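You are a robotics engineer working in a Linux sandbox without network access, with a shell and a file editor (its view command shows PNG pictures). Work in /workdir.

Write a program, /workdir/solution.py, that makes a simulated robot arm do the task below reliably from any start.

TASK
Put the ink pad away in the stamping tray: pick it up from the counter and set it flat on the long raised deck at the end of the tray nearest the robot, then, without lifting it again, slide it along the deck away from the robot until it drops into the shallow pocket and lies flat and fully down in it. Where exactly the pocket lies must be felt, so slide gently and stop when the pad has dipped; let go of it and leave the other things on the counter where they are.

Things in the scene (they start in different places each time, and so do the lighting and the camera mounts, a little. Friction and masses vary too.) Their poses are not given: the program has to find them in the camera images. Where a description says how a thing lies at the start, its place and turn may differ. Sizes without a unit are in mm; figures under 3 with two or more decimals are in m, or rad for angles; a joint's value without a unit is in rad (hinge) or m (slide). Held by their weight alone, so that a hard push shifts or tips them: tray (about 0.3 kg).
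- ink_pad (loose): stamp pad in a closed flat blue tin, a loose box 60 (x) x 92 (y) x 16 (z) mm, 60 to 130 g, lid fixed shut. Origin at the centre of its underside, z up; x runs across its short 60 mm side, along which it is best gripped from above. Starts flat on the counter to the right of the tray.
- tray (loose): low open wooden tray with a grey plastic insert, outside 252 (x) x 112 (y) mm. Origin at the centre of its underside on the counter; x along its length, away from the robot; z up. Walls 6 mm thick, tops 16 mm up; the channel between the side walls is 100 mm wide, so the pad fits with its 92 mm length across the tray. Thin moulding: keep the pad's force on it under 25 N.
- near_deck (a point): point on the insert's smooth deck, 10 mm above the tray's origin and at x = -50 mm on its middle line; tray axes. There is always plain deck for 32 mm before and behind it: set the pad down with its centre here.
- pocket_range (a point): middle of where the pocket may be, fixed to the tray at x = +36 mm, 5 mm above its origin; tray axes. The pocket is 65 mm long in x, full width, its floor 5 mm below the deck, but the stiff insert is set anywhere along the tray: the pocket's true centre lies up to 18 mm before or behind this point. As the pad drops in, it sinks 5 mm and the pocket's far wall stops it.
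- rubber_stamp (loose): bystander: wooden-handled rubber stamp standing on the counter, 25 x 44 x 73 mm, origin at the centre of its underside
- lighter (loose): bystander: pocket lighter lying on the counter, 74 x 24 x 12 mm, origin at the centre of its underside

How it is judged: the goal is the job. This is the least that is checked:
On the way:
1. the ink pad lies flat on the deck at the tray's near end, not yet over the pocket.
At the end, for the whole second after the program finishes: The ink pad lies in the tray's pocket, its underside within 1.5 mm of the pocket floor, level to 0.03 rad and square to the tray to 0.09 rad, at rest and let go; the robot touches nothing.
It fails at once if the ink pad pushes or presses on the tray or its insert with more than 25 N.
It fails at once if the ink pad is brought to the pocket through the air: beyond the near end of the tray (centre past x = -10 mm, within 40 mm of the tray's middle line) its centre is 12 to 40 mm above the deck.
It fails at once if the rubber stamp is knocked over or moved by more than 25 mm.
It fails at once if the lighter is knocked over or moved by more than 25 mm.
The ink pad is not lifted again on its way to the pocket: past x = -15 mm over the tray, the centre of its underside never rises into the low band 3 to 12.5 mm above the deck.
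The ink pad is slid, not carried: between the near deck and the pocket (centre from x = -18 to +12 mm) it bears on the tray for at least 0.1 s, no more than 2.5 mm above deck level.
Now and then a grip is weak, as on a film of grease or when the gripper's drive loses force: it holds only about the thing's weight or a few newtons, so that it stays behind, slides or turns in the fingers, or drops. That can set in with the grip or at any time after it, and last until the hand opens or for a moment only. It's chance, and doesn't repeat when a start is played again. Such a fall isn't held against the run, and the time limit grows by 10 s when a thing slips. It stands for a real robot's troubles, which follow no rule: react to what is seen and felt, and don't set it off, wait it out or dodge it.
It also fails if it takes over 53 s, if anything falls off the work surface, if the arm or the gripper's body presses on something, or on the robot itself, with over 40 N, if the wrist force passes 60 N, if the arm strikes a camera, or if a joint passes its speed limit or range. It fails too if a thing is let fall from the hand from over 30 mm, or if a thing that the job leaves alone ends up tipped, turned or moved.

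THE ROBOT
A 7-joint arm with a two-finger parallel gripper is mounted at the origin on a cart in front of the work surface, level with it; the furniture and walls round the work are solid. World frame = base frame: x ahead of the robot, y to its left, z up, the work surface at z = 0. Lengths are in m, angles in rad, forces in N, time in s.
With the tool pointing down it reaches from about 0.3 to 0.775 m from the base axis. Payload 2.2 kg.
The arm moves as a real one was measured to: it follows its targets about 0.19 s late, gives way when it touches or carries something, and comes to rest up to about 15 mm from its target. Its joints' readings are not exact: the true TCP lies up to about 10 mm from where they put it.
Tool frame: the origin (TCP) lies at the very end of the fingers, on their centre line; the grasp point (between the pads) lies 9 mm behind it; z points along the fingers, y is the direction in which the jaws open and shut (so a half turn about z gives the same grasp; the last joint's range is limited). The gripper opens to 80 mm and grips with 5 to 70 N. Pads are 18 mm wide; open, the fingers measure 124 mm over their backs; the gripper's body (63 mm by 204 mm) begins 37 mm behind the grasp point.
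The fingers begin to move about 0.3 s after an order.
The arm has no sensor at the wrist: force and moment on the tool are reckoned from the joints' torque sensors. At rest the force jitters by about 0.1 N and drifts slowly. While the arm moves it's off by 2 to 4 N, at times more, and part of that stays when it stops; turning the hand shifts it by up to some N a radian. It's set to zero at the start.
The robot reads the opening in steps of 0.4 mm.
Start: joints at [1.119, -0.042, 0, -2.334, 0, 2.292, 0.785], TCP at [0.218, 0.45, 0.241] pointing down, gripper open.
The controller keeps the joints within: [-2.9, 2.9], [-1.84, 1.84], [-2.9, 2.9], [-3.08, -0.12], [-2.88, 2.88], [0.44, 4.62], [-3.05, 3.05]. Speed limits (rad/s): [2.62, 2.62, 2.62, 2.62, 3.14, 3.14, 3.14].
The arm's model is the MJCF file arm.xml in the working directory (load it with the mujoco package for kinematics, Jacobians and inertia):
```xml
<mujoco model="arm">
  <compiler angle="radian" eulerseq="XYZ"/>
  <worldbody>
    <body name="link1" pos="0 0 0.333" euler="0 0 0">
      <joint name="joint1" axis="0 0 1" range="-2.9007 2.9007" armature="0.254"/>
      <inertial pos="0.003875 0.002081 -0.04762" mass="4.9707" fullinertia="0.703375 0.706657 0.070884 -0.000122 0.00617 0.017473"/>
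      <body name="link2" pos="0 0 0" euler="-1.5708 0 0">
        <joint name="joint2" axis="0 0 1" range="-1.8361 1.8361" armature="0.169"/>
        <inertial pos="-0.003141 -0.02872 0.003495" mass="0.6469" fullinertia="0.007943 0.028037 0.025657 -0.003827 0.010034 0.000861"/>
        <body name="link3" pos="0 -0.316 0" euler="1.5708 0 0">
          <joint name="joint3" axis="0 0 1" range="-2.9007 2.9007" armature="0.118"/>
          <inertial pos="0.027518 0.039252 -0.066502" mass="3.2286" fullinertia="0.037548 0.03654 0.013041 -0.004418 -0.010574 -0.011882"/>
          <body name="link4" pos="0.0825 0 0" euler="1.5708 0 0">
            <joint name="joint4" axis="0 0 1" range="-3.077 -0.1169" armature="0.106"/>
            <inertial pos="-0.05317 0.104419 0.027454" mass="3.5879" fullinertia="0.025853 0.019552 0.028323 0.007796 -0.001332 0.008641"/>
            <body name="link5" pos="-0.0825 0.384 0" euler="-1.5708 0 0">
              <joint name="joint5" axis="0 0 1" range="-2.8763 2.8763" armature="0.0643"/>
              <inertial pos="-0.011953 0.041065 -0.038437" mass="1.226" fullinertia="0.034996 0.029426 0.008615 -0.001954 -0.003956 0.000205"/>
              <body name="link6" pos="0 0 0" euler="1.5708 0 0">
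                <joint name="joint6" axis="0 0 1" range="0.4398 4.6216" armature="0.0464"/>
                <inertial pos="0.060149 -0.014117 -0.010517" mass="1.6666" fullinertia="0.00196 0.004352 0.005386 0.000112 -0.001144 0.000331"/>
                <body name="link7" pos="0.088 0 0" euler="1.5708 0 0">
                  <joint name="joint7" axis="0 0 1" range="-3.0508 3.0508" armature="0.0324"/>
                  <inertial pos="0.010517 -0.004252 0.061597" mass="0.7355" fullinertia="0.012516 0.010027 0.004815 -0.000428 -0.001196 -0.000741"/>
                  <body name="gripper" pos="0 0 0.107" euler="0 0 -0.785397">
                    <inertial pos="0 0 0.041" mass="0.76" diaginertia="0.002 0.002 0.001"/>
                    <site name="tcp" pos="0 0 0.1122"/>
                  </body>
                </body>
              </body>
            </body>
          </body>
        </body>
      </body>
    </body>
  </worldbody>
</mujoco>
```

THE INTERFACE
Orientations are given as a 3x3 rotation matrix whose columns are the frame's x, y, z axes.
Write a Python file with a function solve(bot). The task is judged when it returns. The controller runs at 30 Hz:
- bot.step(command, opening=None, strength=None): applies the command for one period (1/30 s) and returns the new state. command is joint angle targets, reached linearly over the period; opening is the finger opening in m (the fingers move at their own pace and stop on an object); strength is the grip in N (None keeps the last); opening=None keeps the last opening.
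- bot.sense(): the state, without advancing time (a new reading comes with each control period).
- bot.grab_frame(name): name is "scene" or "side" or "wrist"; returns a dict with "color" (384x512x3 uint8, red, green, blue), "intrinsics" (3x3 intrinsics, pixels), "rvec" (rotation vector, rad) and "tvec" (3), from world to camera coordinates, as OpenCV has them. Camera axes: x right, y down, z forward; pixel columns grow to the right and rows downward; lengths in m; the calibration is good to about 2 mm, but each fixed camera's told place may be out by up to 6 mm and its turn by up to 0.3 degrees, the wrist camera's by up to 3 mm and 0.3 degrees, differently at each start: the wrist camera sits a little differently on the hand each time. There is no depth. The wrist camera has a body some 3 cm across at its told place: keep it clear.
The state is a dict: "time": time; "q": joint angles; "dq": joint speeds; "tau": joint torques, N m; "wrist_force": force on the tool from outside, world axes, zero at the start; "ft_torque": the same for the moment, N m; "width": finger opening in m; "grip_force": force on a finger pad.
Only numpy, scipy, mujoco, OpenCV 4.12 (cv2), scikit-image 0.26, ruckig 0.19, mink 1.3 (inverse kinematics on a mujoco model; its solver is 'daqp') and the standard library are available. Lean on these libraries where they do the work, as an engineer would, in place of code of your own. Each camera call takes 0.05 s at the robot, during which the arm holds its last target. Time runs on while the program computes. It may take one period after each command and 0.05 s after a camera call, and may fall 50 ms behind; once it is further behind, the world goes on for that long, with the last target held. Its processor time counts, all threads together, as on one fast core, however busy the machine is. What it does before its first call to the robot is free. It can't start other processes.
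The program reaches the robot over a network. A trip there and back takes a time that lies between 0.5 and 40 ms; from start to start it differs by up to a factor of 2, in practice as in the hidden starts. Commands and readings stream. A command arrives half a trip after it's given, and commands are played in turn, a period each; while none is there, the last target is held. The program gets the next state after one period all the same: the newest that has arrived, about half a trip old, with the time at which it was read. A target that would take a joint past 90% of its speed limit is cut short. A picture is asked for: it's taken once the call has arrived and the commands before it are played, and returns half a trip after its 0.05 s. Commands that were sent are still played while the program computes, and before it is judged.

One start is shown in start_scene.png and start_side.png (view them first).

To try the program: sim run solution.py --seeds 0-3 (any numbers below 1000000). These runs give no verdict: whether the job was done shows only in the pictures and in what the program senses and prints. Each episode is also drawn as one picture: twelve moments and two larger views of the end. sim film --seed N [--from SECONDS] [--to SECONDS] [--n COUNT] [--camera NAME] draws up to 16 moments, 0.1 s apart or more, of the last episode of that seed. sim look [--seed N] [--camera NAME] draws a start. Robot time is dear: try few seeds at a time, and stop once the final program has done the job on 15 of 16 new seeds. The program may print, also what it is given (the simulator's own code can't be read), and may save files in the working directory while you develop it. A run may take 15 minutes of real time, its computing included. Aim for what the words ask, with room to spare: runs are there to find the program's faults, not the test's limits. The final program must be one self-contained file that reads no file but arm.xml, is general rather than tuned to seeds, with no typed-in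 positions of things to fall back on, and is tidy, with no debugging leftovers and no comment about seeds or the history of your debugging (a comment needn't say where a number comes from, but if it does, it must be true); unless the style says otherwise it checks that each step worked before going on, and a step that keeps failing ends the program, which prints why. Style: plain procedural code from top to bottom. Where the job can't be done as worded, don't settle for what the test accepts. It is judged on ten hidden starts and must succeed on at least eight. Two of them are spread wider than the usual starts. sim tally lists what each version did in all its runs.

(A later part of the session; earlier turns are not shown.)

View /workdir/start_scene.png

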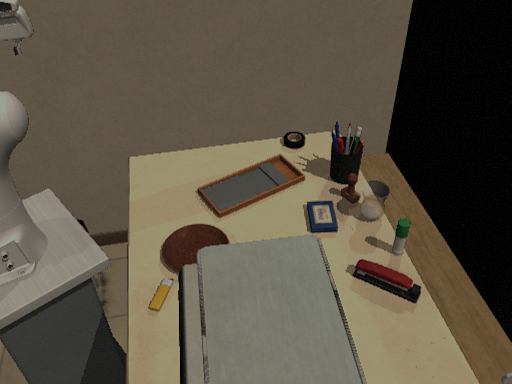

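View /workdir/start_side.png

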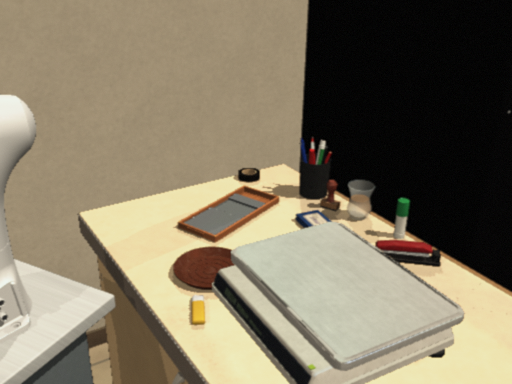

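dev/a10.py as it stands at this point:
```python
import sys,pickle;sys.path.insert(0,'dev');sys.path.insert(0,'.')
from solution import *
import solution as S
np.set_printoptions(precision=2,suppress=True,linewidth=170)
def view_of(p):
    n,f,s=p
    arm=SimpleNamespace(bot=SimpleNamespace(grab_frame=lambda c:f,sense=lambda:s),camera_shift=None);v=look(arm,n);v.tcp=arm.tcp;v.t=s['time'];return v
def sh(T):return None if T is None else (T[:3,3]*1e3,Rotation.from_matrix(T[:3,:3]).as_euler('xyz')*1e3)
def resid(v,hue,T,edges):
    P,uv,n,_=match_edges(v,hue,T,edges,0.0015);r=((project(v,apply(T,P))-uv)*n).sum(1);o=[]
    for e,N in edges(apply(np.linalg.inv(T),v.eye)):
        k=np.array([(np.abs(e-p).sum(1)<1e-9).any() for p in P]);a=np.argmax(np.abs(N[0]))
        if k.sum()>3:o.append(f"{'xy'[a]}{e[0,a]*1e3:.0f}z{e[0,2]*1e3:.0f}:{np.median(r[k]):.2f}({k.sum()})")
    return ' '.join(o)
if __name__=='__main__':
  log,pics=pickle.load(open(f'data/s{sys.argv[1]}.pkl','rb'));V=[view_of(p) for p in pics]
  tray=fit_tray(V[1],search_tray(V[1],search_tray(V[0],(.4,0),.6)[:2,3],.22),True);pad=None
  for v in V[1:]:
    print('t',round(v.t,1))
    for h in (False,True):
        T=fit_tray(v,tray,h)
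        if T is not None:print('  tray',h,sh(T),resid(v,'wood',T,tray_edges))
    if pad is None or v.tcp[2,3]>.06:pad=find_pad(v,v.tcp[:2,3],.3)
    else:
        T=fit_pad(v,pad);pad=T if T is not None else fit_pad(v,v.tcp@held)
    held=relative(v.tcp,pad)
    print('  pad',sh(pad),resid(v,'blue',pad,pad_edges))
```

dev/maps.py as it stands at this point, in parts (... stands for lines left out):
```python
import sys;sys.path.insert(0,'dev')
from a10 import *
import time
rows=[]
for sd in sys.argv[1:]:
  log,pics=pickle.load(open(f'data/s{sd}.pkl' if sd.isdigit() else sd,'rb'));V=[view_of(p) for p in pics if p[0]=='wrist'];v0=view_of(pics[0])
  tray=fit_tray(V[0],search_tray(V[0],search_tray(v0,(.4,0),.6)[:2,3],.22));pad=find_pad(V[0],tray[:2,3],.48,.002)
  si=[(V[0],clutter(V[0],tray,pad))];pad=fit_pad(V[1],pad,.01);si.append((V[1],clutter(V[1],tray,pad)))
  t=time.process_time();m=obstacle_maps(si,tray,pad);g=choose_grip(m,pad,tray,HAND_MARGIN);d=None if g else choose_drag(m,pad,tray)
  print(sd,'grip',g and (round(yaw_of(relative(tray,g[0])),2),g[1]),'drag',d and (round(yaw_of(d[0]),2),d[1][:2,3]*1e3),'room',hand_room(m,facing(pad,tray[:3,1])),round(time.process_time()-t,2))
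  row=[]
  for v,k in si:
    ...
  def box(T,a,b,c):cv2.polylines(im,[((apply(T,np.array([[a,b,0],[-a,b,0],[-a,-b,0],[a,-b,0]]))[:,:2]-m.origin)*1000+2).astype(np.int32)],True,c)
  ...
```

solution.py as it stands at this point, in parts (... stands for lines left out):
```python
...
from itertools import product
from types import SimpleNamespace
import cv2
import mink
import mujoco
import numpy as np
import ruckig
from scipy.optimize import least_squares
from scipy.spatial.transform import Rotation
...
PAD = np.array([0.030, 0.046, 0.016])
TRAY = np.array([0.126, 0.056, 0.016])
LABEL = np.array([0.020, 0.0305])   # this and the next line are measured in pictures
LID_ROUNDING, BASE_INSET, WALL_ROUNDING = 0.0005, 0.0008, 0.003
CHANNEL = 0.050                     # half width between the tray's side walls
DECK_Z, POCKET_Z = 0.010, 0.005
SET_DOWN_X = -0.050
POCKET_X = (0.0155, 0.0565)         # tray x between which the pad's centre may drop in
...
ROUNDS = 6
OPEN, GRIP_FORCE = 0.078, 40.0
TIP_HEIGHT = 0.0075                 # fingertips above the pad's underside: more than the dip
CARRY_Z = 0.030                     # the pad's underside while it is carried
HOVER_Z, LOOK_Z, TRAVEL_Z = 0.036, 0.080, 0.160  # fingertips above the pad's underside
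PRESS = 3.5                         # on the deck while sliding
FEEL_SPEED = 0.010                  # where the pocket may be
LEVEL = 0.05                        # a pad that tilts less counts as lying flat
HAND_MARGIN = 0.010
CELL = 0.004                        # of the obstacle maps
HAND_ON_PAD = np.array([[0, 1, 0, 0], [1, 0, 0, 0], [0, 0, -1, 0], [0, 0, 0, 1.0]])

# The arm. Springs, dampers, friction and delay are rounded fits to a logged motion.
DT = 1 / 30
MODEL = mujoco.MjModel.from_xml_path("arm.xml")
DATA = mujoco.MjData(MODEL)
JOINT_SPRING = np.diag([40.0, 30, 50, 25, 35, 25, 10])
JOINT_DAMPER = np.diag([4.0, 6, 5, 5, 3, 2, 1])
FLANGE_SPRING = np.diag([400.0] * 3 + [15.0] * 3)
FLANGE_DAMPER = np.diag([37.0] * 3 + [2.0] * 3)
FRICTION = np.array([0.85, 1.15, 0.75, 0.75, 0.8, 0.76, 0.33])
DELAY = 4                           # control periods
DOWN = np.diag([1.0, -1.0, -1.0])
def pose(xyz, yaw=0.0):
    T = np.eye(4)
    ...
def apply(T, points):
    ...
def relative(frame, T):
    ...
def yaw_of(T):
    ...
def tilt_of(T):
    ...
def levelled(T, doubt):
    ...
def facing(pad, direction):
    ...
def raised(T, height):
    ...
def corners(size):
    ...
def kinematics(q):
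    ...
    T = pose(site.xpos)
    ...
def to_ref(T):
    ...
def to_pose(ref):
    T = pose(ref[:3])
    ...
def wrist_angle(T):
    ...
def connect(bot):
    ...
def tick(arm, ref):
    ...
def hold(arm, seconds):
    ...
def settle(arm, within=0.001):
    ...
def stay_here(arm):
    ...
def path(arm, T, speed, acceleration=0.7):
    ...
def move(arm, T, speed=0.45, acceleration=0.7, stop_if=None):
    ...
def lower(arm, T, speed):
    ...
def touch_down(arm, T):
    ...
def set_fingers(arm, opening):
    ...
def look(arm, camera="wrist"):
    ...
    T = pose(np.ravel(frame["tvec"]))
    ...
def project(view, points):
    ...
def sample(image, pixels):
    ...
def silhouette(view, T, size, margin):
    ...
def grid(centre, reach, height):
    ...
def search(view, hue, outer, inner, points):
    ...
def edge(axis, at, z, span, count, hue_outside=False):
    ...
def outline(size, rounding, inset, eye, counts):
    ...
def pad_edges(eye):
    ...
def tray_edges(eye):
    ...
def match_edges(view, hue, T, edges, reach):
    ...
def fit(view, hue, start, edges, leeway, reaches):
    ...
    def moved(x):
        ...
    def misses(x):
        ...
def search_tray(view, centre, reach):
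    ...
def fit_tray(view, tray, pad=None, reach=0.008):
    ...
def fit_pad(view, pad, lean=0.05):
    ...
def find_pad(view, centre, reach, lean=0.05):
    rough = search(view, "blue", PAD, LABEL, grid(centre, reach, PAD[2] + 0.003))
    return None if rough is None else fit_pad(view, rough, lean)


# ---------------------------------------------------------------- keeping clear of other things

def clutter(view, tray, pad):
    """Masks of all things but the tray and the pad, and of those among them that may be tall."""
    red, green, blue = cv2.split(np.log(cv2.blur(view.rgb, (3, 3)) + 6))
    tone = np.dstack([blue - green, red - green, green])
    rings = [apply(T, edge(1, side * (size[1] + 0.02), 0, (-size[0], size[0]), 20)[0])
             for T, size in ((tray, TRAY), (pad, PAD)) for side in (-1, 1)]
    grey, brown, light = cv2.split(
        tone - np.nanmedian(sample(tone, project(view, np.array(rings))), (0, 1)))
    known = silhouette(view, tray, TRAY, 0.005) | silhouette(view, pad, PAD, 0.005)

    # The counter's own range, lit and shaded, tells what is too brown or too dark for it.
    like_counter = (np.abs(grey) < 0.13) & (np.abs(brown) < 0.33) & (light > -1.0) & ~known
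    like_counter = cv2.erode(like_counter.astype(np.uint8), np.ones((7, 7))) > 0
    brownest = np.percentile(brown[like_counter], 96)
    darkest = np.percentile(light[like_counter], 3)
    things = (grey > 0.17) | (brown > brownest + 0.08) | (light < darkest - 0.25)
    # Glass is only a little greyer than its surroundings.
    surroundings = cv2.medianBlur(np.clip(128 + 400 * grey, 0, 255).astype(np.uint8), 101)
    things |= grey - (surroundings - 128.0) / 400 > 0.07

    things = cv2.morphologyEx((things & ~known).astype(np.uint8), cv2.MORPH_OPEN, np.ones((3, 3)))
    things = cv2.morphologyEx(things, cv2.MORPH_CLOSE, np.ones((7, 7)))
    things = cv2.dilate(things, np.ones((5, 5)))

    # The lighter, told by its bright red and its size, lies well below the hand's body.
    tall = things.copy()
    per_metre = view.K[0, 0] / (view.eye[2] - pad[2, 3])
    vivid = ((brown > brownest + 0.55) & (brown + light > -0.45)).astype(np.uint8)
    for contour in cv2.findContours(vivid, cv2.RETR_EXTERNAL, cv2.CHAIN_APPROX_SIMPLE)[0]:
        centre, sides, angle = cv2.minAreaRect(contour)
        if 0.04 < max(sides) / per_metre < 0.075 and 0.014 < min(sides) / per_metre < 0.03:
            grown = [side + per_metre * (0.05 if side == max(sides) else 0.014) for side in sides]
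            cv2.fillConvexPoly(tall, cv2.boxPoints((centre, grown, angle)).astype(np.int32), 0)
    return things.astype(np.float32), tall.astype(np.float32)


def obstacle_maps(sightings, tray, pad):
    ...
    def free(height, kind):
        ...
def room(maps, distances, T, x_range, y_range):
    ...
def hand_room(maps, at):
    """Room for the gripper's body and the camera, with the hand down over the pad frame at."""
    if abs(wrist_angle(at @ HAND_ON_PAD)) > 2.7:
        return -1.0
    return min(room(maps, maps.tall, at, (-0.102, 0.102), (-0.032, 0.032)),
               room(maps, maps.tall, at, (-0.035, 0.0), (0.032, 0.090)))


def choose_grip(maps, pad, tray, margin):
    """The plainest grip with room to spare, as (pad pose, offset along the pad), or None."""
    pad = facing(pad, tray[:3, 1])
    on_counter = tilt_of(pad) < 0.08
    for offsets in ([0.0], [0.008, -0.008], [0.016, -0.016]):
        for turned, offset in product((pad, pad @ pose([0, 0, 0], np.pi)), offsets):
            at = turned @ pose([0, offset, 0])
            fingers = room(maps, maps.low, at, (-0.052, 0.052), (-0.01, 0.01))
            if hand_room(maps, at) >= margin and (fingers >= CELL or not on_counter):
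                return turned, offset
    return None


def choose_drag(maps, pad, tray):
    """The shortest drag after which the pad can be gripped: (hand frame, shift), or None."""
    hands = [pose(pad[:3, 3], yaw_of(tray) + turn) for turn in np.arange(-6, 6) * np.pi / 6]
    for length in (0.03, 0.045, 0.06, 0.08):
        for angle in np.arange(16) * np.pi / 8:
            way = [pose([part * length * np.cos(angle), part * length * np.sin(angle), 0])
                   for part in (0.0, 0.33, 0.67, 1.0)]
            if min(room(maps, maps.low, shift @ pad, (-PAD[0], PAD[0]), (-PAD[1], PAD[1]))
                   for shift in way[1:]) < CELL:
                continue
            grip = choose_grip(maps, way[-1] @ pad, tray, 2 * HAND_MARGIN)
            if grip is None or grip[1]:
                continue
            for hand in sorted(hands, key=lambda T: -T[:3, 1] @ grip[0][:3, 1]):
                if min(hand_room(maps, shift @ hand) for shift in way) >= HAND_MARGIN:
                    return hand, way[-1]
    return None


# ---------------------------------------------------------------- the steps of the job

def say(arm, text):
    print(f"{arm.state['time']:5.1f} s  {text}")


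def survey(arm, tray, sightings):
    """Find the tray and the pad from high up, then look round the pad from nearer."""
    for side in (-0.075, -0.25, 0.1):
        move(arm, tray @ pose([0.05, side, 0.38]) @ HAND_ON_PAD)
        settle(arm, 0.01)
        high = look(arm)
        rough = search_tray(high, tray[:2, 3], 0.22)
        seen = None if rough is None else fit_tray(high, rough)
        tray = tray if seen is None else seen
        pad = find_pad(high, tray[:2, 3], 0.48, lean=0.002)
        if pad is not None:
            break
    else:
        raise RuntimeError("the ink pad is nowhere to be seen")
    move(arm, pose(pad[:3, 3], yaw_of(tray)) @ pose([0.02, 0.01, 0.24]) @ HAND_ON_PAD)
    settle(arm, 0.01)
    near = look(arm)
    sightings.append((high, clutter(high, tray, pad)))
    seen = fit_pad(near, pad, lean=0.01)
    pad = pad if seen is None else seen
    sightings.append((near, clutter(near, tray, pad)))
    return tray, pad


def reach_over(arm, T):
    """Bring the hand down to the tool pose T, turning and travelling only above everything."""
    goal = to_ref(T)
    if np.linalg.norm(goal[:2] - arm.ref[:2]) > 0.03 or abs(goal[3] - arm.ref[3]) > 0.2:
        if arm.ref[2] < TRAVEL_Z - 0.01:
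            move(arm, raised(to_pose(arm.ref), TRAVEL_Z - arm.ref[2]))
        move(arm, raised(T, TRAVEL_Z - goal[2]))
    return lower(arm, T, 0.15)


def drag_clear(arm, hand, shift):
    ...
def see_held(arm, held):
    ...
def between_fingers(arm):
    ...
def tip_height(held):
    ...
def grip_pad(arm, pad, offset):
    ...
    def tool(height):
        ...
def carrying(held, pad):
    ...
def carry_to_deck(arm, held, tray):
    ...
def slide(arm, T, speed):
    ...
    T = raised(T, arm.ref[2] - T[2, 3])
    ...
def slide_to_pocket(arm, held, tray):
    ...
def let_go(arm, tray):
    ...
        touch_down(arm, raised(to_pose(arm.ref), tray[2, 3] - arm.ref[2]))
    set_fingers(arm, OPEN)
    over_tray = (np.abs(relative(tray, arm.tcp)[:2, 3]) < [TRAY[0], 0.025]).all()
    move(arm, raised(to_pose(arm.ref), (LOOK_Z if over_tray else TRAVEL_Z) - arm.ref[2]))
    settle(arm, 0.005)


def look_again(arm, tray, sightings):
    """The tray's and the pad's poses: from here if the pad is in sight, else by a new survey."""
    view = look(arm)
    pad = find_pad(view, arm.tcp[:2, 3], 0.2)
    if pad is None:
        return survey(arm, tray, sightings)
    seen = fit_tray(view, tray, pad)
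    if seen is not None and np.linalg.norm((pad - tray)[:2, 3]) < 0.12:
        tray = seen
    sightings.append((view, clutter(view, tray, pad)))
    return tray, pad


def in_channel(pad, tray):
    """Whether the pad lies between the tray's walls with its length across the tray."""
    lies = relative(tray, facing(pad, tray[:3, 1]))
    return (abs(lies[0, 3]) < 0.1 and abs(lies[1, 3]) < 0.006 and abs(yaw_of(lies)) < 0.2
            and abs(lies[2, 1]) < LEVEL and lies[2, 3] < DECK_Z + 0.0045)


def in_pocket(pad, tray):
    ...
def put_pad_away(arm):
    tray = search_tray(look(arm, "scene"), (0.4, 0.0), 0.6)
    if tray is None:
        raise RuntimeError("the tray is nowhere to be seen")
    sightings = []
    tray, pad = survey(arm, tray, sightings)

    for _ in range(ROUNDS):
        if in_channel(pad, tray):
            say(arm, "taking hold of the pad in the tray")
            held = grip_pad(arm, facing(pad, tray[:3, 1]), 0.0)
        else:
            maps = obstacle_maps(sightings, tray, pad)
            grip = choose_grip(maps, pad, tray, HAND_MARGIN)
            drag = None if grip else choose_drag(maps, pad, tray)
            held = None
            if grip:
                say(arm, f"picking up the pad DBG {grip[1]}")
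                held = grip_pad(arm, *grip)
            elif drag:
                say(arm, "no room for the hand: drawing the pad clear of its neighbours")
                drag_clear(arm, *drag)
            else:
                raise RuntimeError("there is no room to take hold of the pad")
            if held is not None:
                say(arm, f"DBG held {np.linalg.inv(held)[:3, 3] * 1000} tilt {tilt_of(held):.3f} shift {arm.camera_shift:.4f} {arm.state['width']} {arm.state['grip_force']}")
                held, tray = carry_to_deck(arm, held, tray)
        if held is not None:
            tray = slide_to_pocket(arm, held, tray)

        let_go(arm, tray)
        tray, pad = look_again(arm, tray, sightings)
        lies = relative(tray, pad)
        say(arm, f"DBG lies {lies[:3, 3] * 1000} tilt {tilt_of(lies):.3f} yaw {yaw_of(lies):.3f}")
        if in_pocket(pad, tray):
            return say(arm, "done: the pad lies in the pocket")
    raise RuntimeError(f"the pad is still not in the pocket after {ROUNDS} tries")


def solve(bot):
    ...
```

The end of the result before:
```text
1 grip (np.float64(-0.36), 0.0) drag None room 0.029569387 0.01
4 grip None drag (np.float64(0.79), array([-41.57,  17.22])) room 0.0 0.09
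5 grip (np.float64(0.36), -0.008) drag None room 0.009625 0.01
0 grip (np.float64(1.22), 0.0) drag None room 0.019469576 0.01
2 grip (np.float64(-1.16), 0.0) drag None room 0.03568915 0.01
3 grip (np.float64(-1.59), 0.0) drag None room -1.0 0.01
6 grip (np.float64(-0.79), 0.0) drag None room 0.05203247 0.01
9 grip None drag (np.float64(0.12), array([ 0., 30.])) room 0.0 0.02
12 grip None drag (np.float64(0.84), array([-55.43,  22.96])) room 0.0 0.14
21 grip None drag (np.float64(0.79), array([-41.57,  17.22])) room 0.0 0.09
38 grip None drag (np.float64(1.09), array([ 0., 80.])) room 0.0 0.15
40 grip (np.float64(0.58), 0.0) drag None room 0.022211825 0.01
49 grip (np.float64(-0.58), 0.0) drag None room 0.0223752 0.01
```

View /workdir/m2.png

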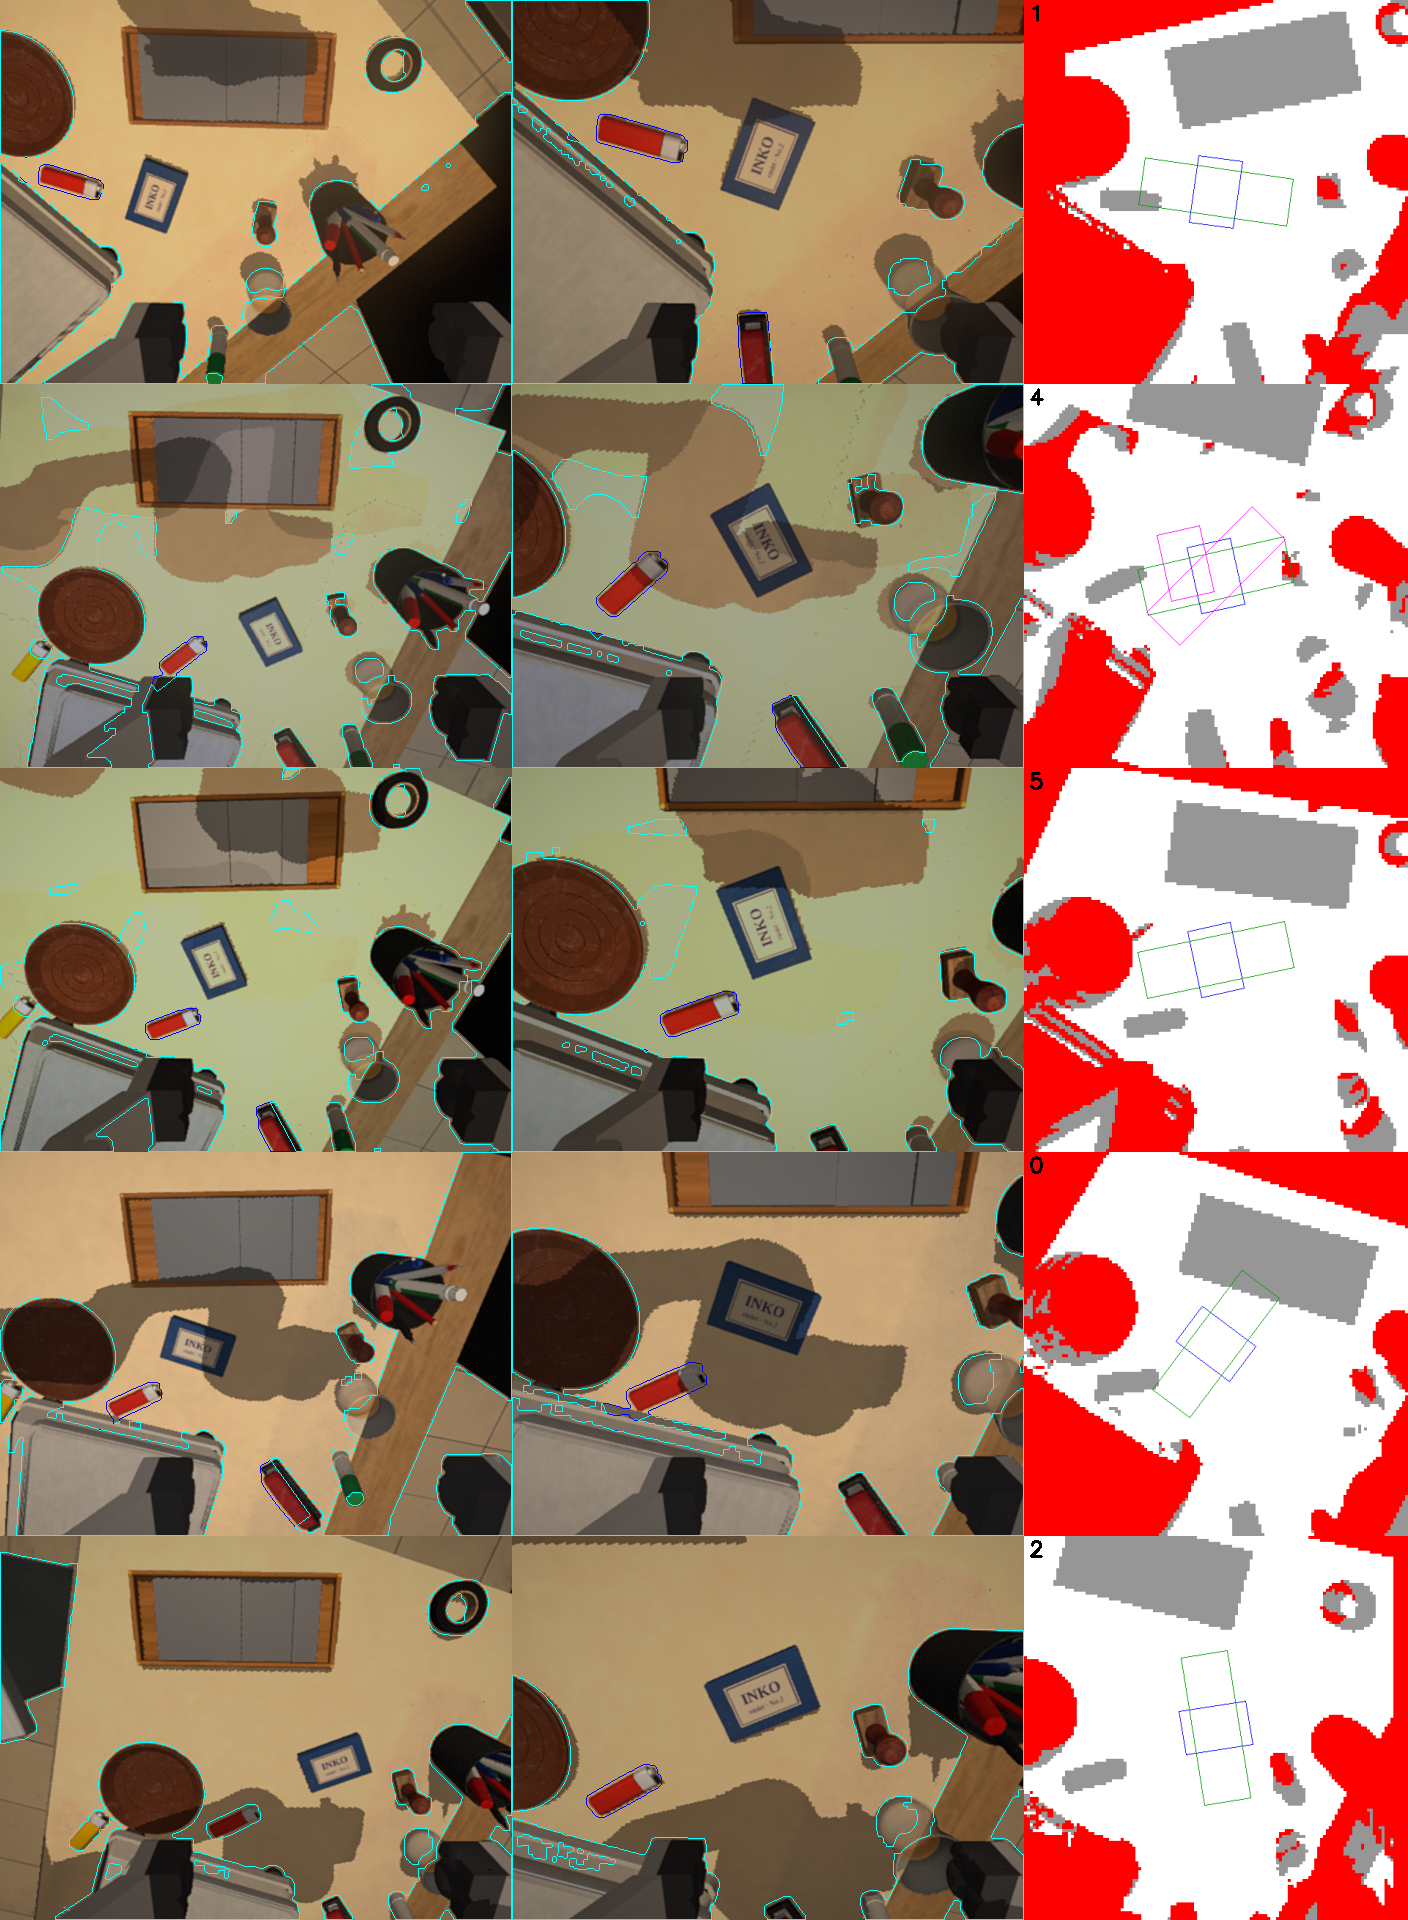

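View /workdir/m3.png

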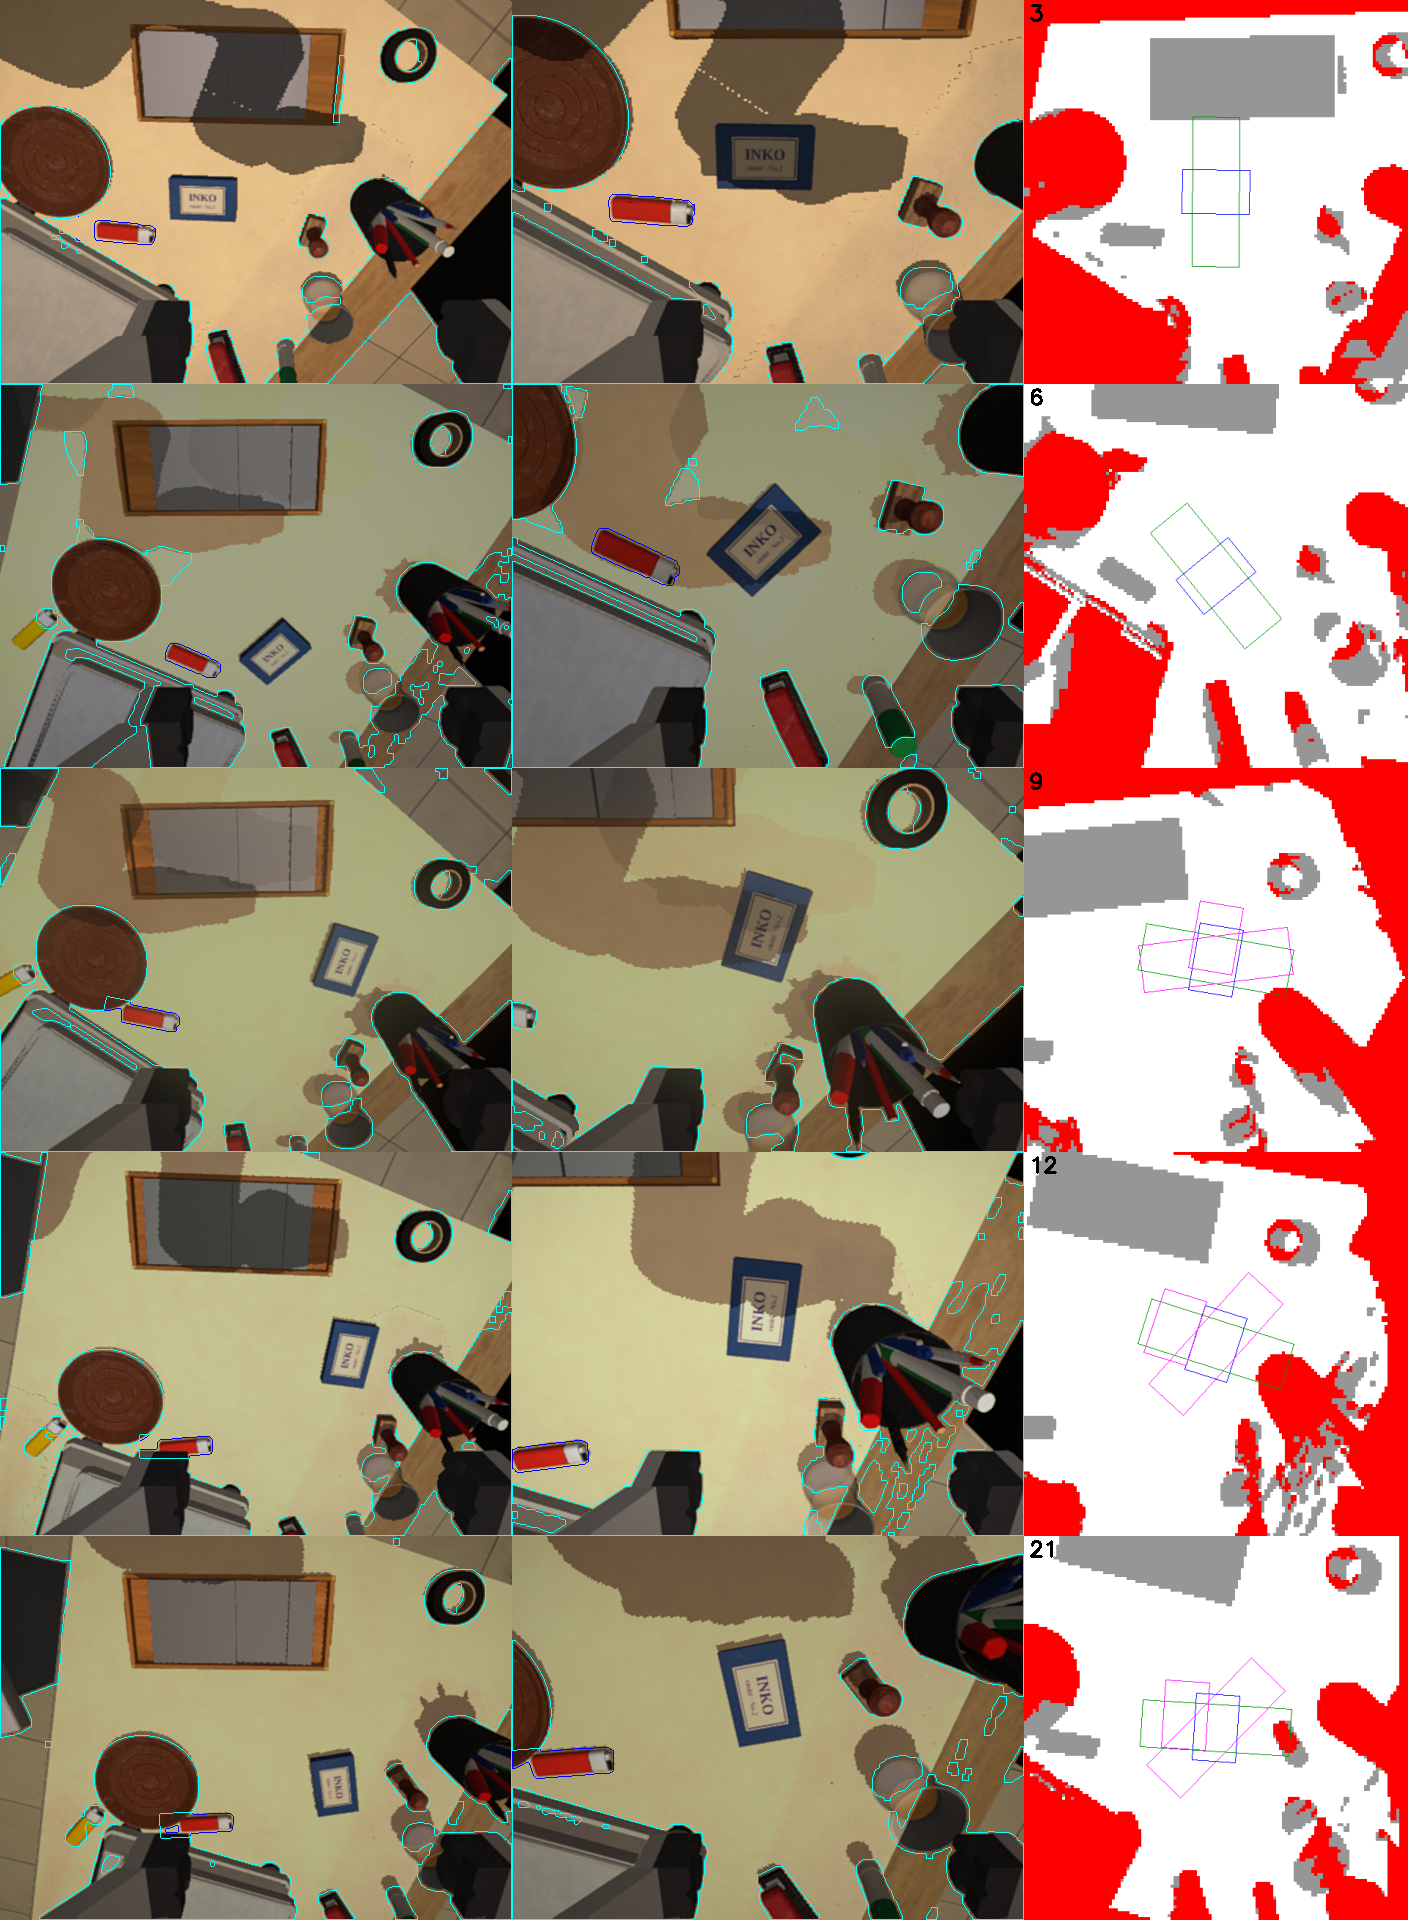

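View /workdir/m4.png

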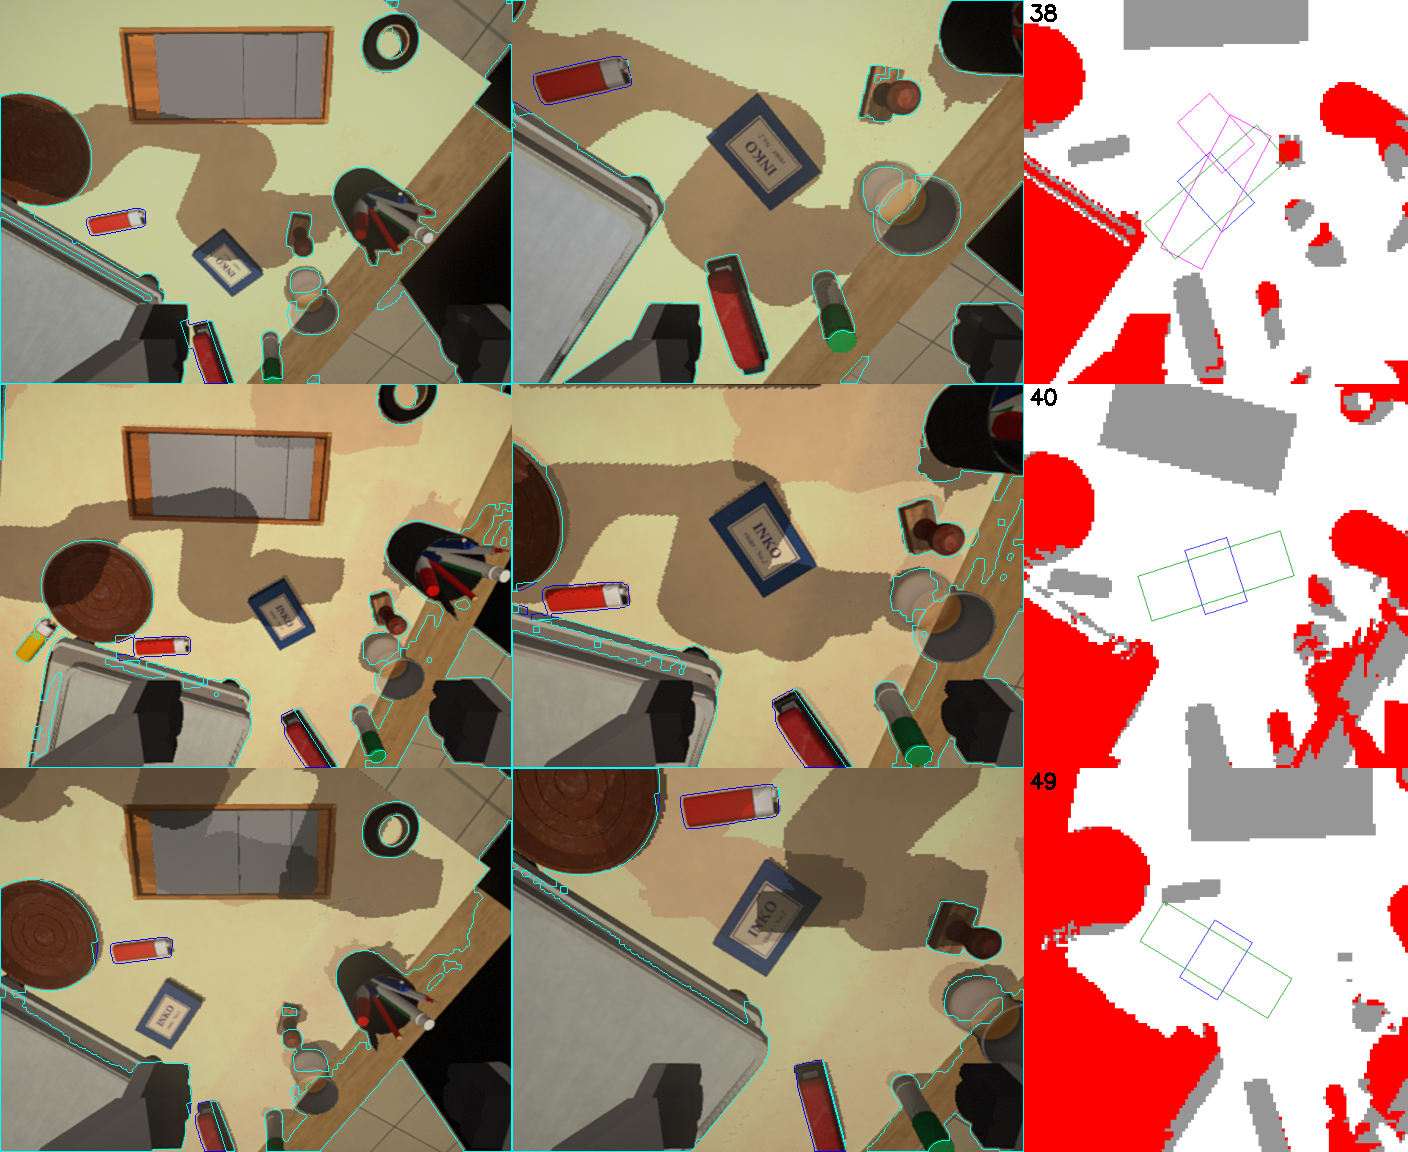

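```bash
cd /workdir; python - <<'E'
s=open('solution.py').read()
def rep(a,b):
    global s
    assert s.count(a)==1,(s.count(a),a);s=s.replace(a,b)
def between(a,b,new):
    global s
    i=s.index(a);j=s.index(b,i);s=s[:i]+new+s[j:]
between("def clutter","def room(",'''def disc(diameter):
    return cv2.getStructuringElement(cv2.MORPH_ELLIPSE, (2 * round(diameter / 2) + 1,) * 2)


def tidy(mask):
    """A mask without specks and small holes."""
    mask = cv2.morphologyEx(mask.astype(np.uint8), cv2.MORPH_OPEN, np.ones((3, 3)))
    return cv2.morphologyEx(mask, cv2.MORPH_CLOSE, disc(8))


def clutter(view, tray, pad, points):
    """Layers over a grid on the counter, NaN where unseen: solid things, flat things, glass."""
    red, green, blue = cv2.split(np.log(cv2.blur(view.rgb, (3, 3)) + 6))
    tone = np.dstack([blue - green, red - green, green])
    beside = [apply(T, edge(1, side * (size[1] + 0.02), 0, (-size[0], size[0]), 20)[0])
              for T, size in ((tray, TRAY), (pad, PAD)) for side in (-1, 1)]
    counter = np.nanmedian(sample(tone, project(view, np.array(beside))), (0, 1))
    grey, brown, light = cv2.split(tone - counter)
    others = ~(silhouette(view, tray, TRAY, 0.008) | silhouette(view, pad, PAD, 0.005))

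    # The counter's own range, lit and shaded, tells what is too brown or too dark for it.
    like_counter = (np.abs(grey) < 0.13) & (np.abs(brown) < 0.33) & (light > -1.0) & others
    like_counter = cv2.erode(like_counter.astype(np.uint8), disc(6)) > 0
    browner = brown - np.percentile(brown[like_counter], 96)
    darker = np.percentile(light[like_counter], 3) - light
    solid = tidy(((grey > 0.16) | (browner > 0.08) | (darker > 0.25)) & others)

    # Glass is only a little greyer than its surroundings.
    surroundings = cv2.medianBlur(np.clip(128 + 400 * grey, 0, 255).astype(np.uint8), 101)
    glass = tidy((grey - (surroundings - 128.0) / 400 > 0.07) & others & (solid == 0))

    # The wide brown coaster and the bright red lighter lie well below the gripper's body.
    per_metre = view.K[0, 0] / (view.eye[2] - pad[2, 3])
    flat = cv2.dilate(cv2.erode(tidy(browner > 0.15), disc(0.06 * per_metre)),
                      disc(0.076 * per_metre))
    vivid = tidy((browner > 0.55) & (brown + light > -0.45))
    for contour in cv2.findContours(vivid, cv2.RETR_EXTERNAL, cv2.CHAIN_APPROX_SIMPLE)[0]:
        centre, sides, angle = cv2.minAreaRect(contour)
        if 0.04 < max(sides) / per_metre < 0.075 and 0.014 < min(sides) / per_metre < 0.03:
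            grown = [side + per_metre * (0.05 if side == max(sides) else 0.014) for side in sides]
            cv2.fillConvexPoly(flat, cv2.boxPoints((centre, grown, angle)).astype(np.int32), 1)
    return sample(np.dstack([solid, flat, glass]).astype(np.float32), project(view, points))


def obstacle_maps(high, near, tray, pad):
    """Distances to anything on the counter, and to the things that reach the gripper's body.

    Things lean away from the camera in a picture, so their sides towards it lie in true place."""
    points = grid(pad[:2, 3], 0.45, pad[2, 3] + 0.008)
    from_high, from_near = (clutter(view, tray, pad, points) for view in (high, near))
    solid, flat, _ = cv2.split(np.nan_to_num(np.where(np.isnan(from_near), from_high, from_near)))
    glass = tidy((from_high[..., 2] > 0.5) & (from_near[..., 2] > 0.5))
    glass = cv2.dilate(glass, disc(0.024 / CELL)) > 0  # its rim is wider than its foot
    on_tray = (np.abs(apply(np.linalg.inv(tray), points))[..., :2] < TRAY[:2]).all(2)
    low, tall = [cv2.distanceTransform((~taken).astype(np.uint8), cv2.DIST_L2, 5) * CELL
                 for taken in ((solid > 0.3) | glass | on_tray, (solid - flat > 0.3) | glass)]
    return SimpleNamespace(origin=points[0, 0, :2], low=low, tall=tall)


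''')
rep("HAND_MARGIN = 0.010","HAND_MARGIN = 0.010                 # between the gripper's body and tall things")
between("def choose_drag","# ---------------------------------------------------------------- the steps",'''def choose_drag(maps, pad, tray, margin):
    """The shortest drag after which the pad can be gripped: (hand frame, shift), or None."""
    hands = [pose(pad[:3, 3], yaw_of(tray) + turn) for turn in np.arange(-12, 12) * np.pi / 12]
    hands = [hand for hand in hands if hand_room(maps, hand) >= margin]
    for length, angle in product((0.03, 0.045, 0.06, 0.08, 0.11), np.arange(16) * np.pi / 8):
        way = [pose([part * length * np.cos(angle), part * length * np.sin(angle), 0])
               for part in (1.0, 0.67, 0.33)]
        if any(room(maps, maps.low, shift @ pad, (-PAD[0], PAD[0]), (-PAD[1], PAD[1])) < margin
               for shift in way):
            continue
        grip = choose_grip(maps, way[0] @ pad, tray, margin + 0.005, offsets=[0.0])
        if grip:
            for hand in sorted(hands, key=lambda T: -T[:3, 1] @ grip[0][:3, 1]):
                if all(hand_room(maps, shift @ hand) >= margin for shift in way):
                    return hand, way[0]
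    return None


def plan_pick(maps, pad, tray):
    """(grip, None) if there is room to grip the pad, else (None, drag); with a margin if it can."""
    for margin in (HAND_MARGIN, CELL):
        grip = choose_grip(maps, pad, tray, margin)
        drag = None if grip or tilt_of(pad) > 0.1 else choose_drag(maps, pad, tray, margin)
        if grip or drag:
            return grip, drag
    raise RuntimeError("there is no room to take hold of the pad")


''')
between("def choose_grip","def choose_drag",'''def choose_grip(maps, pad, tray, margin, offsets=(0.0, 0.008, -0.008, 0.016, -0.016)):
    """The plainest grip with room to spare, as (pad pose, offset along the pad), or None."""
    pad = facing(pad, tray[:3, 1])
    on_counter = pad[2, 3] < tray[2, 3] + 0.006 and tilt_of(pad) < 0.1
    for offset, turned in product(offsets, (pad, pad @ pose([0, 0, 0], np.pi))):
        at = turned @ pose([0, offset, 0])
        fingers = room(maps, maps.low, at, (-0.052, 0.052), (-0.01, 0.01))
        if hand_room(maps, at) >= margin and (fingers >= CELL or not on_counter):
            return turned, offset
    return None


''')
rep("def survey(arm, tray, sightings):","def survey(arm, tray):")
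rep('"""Find the tray and the pad from high up, then look round the pad from nearer."""','"""Find the tray and the pad from high up, then map the pad\'s surroundings from nearer."""')
between("    sightings.append((high","def reach_over",'''    seen = fit_pad(near, pad)
    pad = pad if seen is None else seen
    return tray, pad, obstacle_maps(high, near, tray, pad)


''')
between("def look_again","def in_channel",'''def look_again(arm, tray, maps):
    """The tray, the pad and the maps: from here if the pad is in sight, else by a new survey."""
    view = look(arm)
    pad = find_pad(view, arm.tcp[:2, 3], 0.2)
    if pad is None:
        return survey(arm, tray)
    seen = fit_tray(view, tray, pad) if np.linalg.norm((pad - tray)[:2, 3]) < 0.12 else None
    return tray if seen is None else seen, pad, maps


''')
rep("    sightings = []\n    tray, pad = survey(arm, tray, sightings)","    tray, pad, maps = survey(arm, tray)")
rep("tray, pad = look_again(arm, tray, sightings)","tray, pad, maps = look_again(arm, tray, maps)")
between("            maps = obstacle_maps(sightings","            held = None","            grip, drag = plan_pick(maps, pad, tray)\n")
rep("            elif drag:","            else:")
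rep('''            else:
                raise RuntimeError("there is no room to take hold of the pad")
''','')
open('solution.py','w').write(s)
E
cat > dev/maps.py <<'E'
import sys;sys.path.insert(0,'dev')
from a10 import *
import time,collections
rows=[];C=collections.Counter();rng=np.random.default_rng(0)
for sd in sys.argv[1:]:
  log,pics=pickle.load(open(f'data/s{sd}.pkl','rb'));V=[view_of(p) for p in pics if p[0]=='wrist'];v0=view_of(pics[0])
  tray=fit_tray(V[0],search_tray(V[0],search_tray(v0,(.4,0),.6)[:2,3],.22));pad=find_pad(V[0],tray[:2,3],.48,.002);pad=fit_pad(V[1],pad)
  t=time.process_time();m=obstacle_maps(V[0],V[1],tray,pad);g,d=plan_pick(m,pad,tray)
  print(sd,'dz %.1f tilt %.3f'%((pad-tray)[2,3]*1e3,tilt_of(pad)),'grip',g and (round(yaw_of(relative(tray,g[0])),2),g[1]),'drag',d and (round(yaw_of(d[0]),2),d[1][:2,3]*1e3),'room',hand_room(m,facing(pad,tray[:3,1])),round(time.process_time()-t,2))
  for i in range(40):
    P=pose([*(pad[:2,3]+rng.uniform(-.06,.06,2)),tray[2,3]],rng.uniform(-3,3))
    if room(m,m.low,P,(-.03,.03),(-.046,.046))<.015:continue
    try:a,b=plan_pick(m,P,tray);C['grip' if a else 'drag']+=1
    except RuntimeError:C['none'+sd]+=1
  n=m.low.shape[0];im=np.nan_to_num(sample(V[0].rgb,project(V[0],np.dstack([*np.meshgrid(*[o+np.arange(n*4)*.001-.0015 for o in m.origin]),np.full((n*4,n*4),tray[2,3]+.008)])))).astype(np.uint8)[...,::-1].copy()
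  for k,c in ((m.low,(255,0,0)),(m.tall,(0,0,255))):cv2.drawContours(im,cv2.findContours(cv2.resize((k==0).astype(np.uint8),None,fx=4,fy=4,interpolation=0),cv2.RETR_LIST,cv2.CHAIN_APPROX_NONE)[0],-1,c,2)
  def box(T,a,b,c):cv2.polylines(im,[((apply(T,np.array([[a,b,0],[-a,b,0],[-a,-b,0],[a,-b,0]]))[:,:2]-m.origin)*1000+2).astype(np.int32)],True,c,2)
  box(pad,.102,.032,(0,150,0))
  if d:box(d[1]@pad,.03,.046,(255,0,255));box(d[0],.102,.032,(255,0,255))
  im=cv2.resize(im[::-1][210:-210,210:-210],(390,390),interpolation=cv2.INTER_AREA);cv2.putText(im,sd,(5,20),0,.7,(255,255,255),2);rows.append(im)
print(C);rows+=[rows[0]*0]*(-len(rows)%4)
cv2.imwrite('m2.png',np.vstack([np.hstack(rows[i:i+4]) for i in range(0,len(rows),4)]))
E
python dev/maps.py 1 4 5 0 2 3 6 9 12 21 38 40 49
```

View /workdir/m2.png

```text
1 dz -0.3 tilt 0.028 grip (np.float64(-0.36), 0.0) drag None room 0.034500003 0.08
4 dz 1.0 tilt 0.044 grip None drag (np.float64(0.79), array([-30.,   0.])) room 0.0 0.09
5 dz -0.5 tilt 0.037 grip (np.float64(0.36), 0.0) drag None room 0.0733624 0.07
0 dz 1.1 tilt 0.039 grip (np.float64(1.21), 0.0) drag None room 0.032289535 0.08
2 dz 5.6 tilt 0.071 grip (np.float64(-1.16), 0.0) drag None room 0.035750005 0.07
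3 dz 2.9 tilt 0.009 grip (np.float64(-1.59), 0.0) drag None room -1.0 0.07
6 dz 1.8 tilt 0.049 grip (np.float64(-0.79), 0.0) drag None room 0.036009114 0.07
9 dz 1.0 tilt 0.025 grip (np.float64(-0.3), 0.016) drag None room 0.0 0.07
12 dz 1.0 tilt 0.027 grip None drag (np.float64(0.32), array([-42.43,  42.43])) room 0.0 0.11
21 dz 0.9 tilt 0.022 grip None drag (np.float64(0.79), array([-41.57,  17.22])) room 0.0 0.1
38 dz 0.4 tilt 0.027 grip None drag (np.float64(1.09), array([-17.22,  41.57])) room 0.0 0.14
40 dz 0.6 tilt 0.076 grip (np.float64(0.58), 0.0) drag None room 0.022211825 0.07
49 dz 0.1 tilt 0.059 grip (np.float64(-0.58), 0.0) drag None room 0.054046713 0.07
Counter({'grip': 240, 'drag': 82, 'none38': 8, 'none21': 3, 'none4': 2})
```

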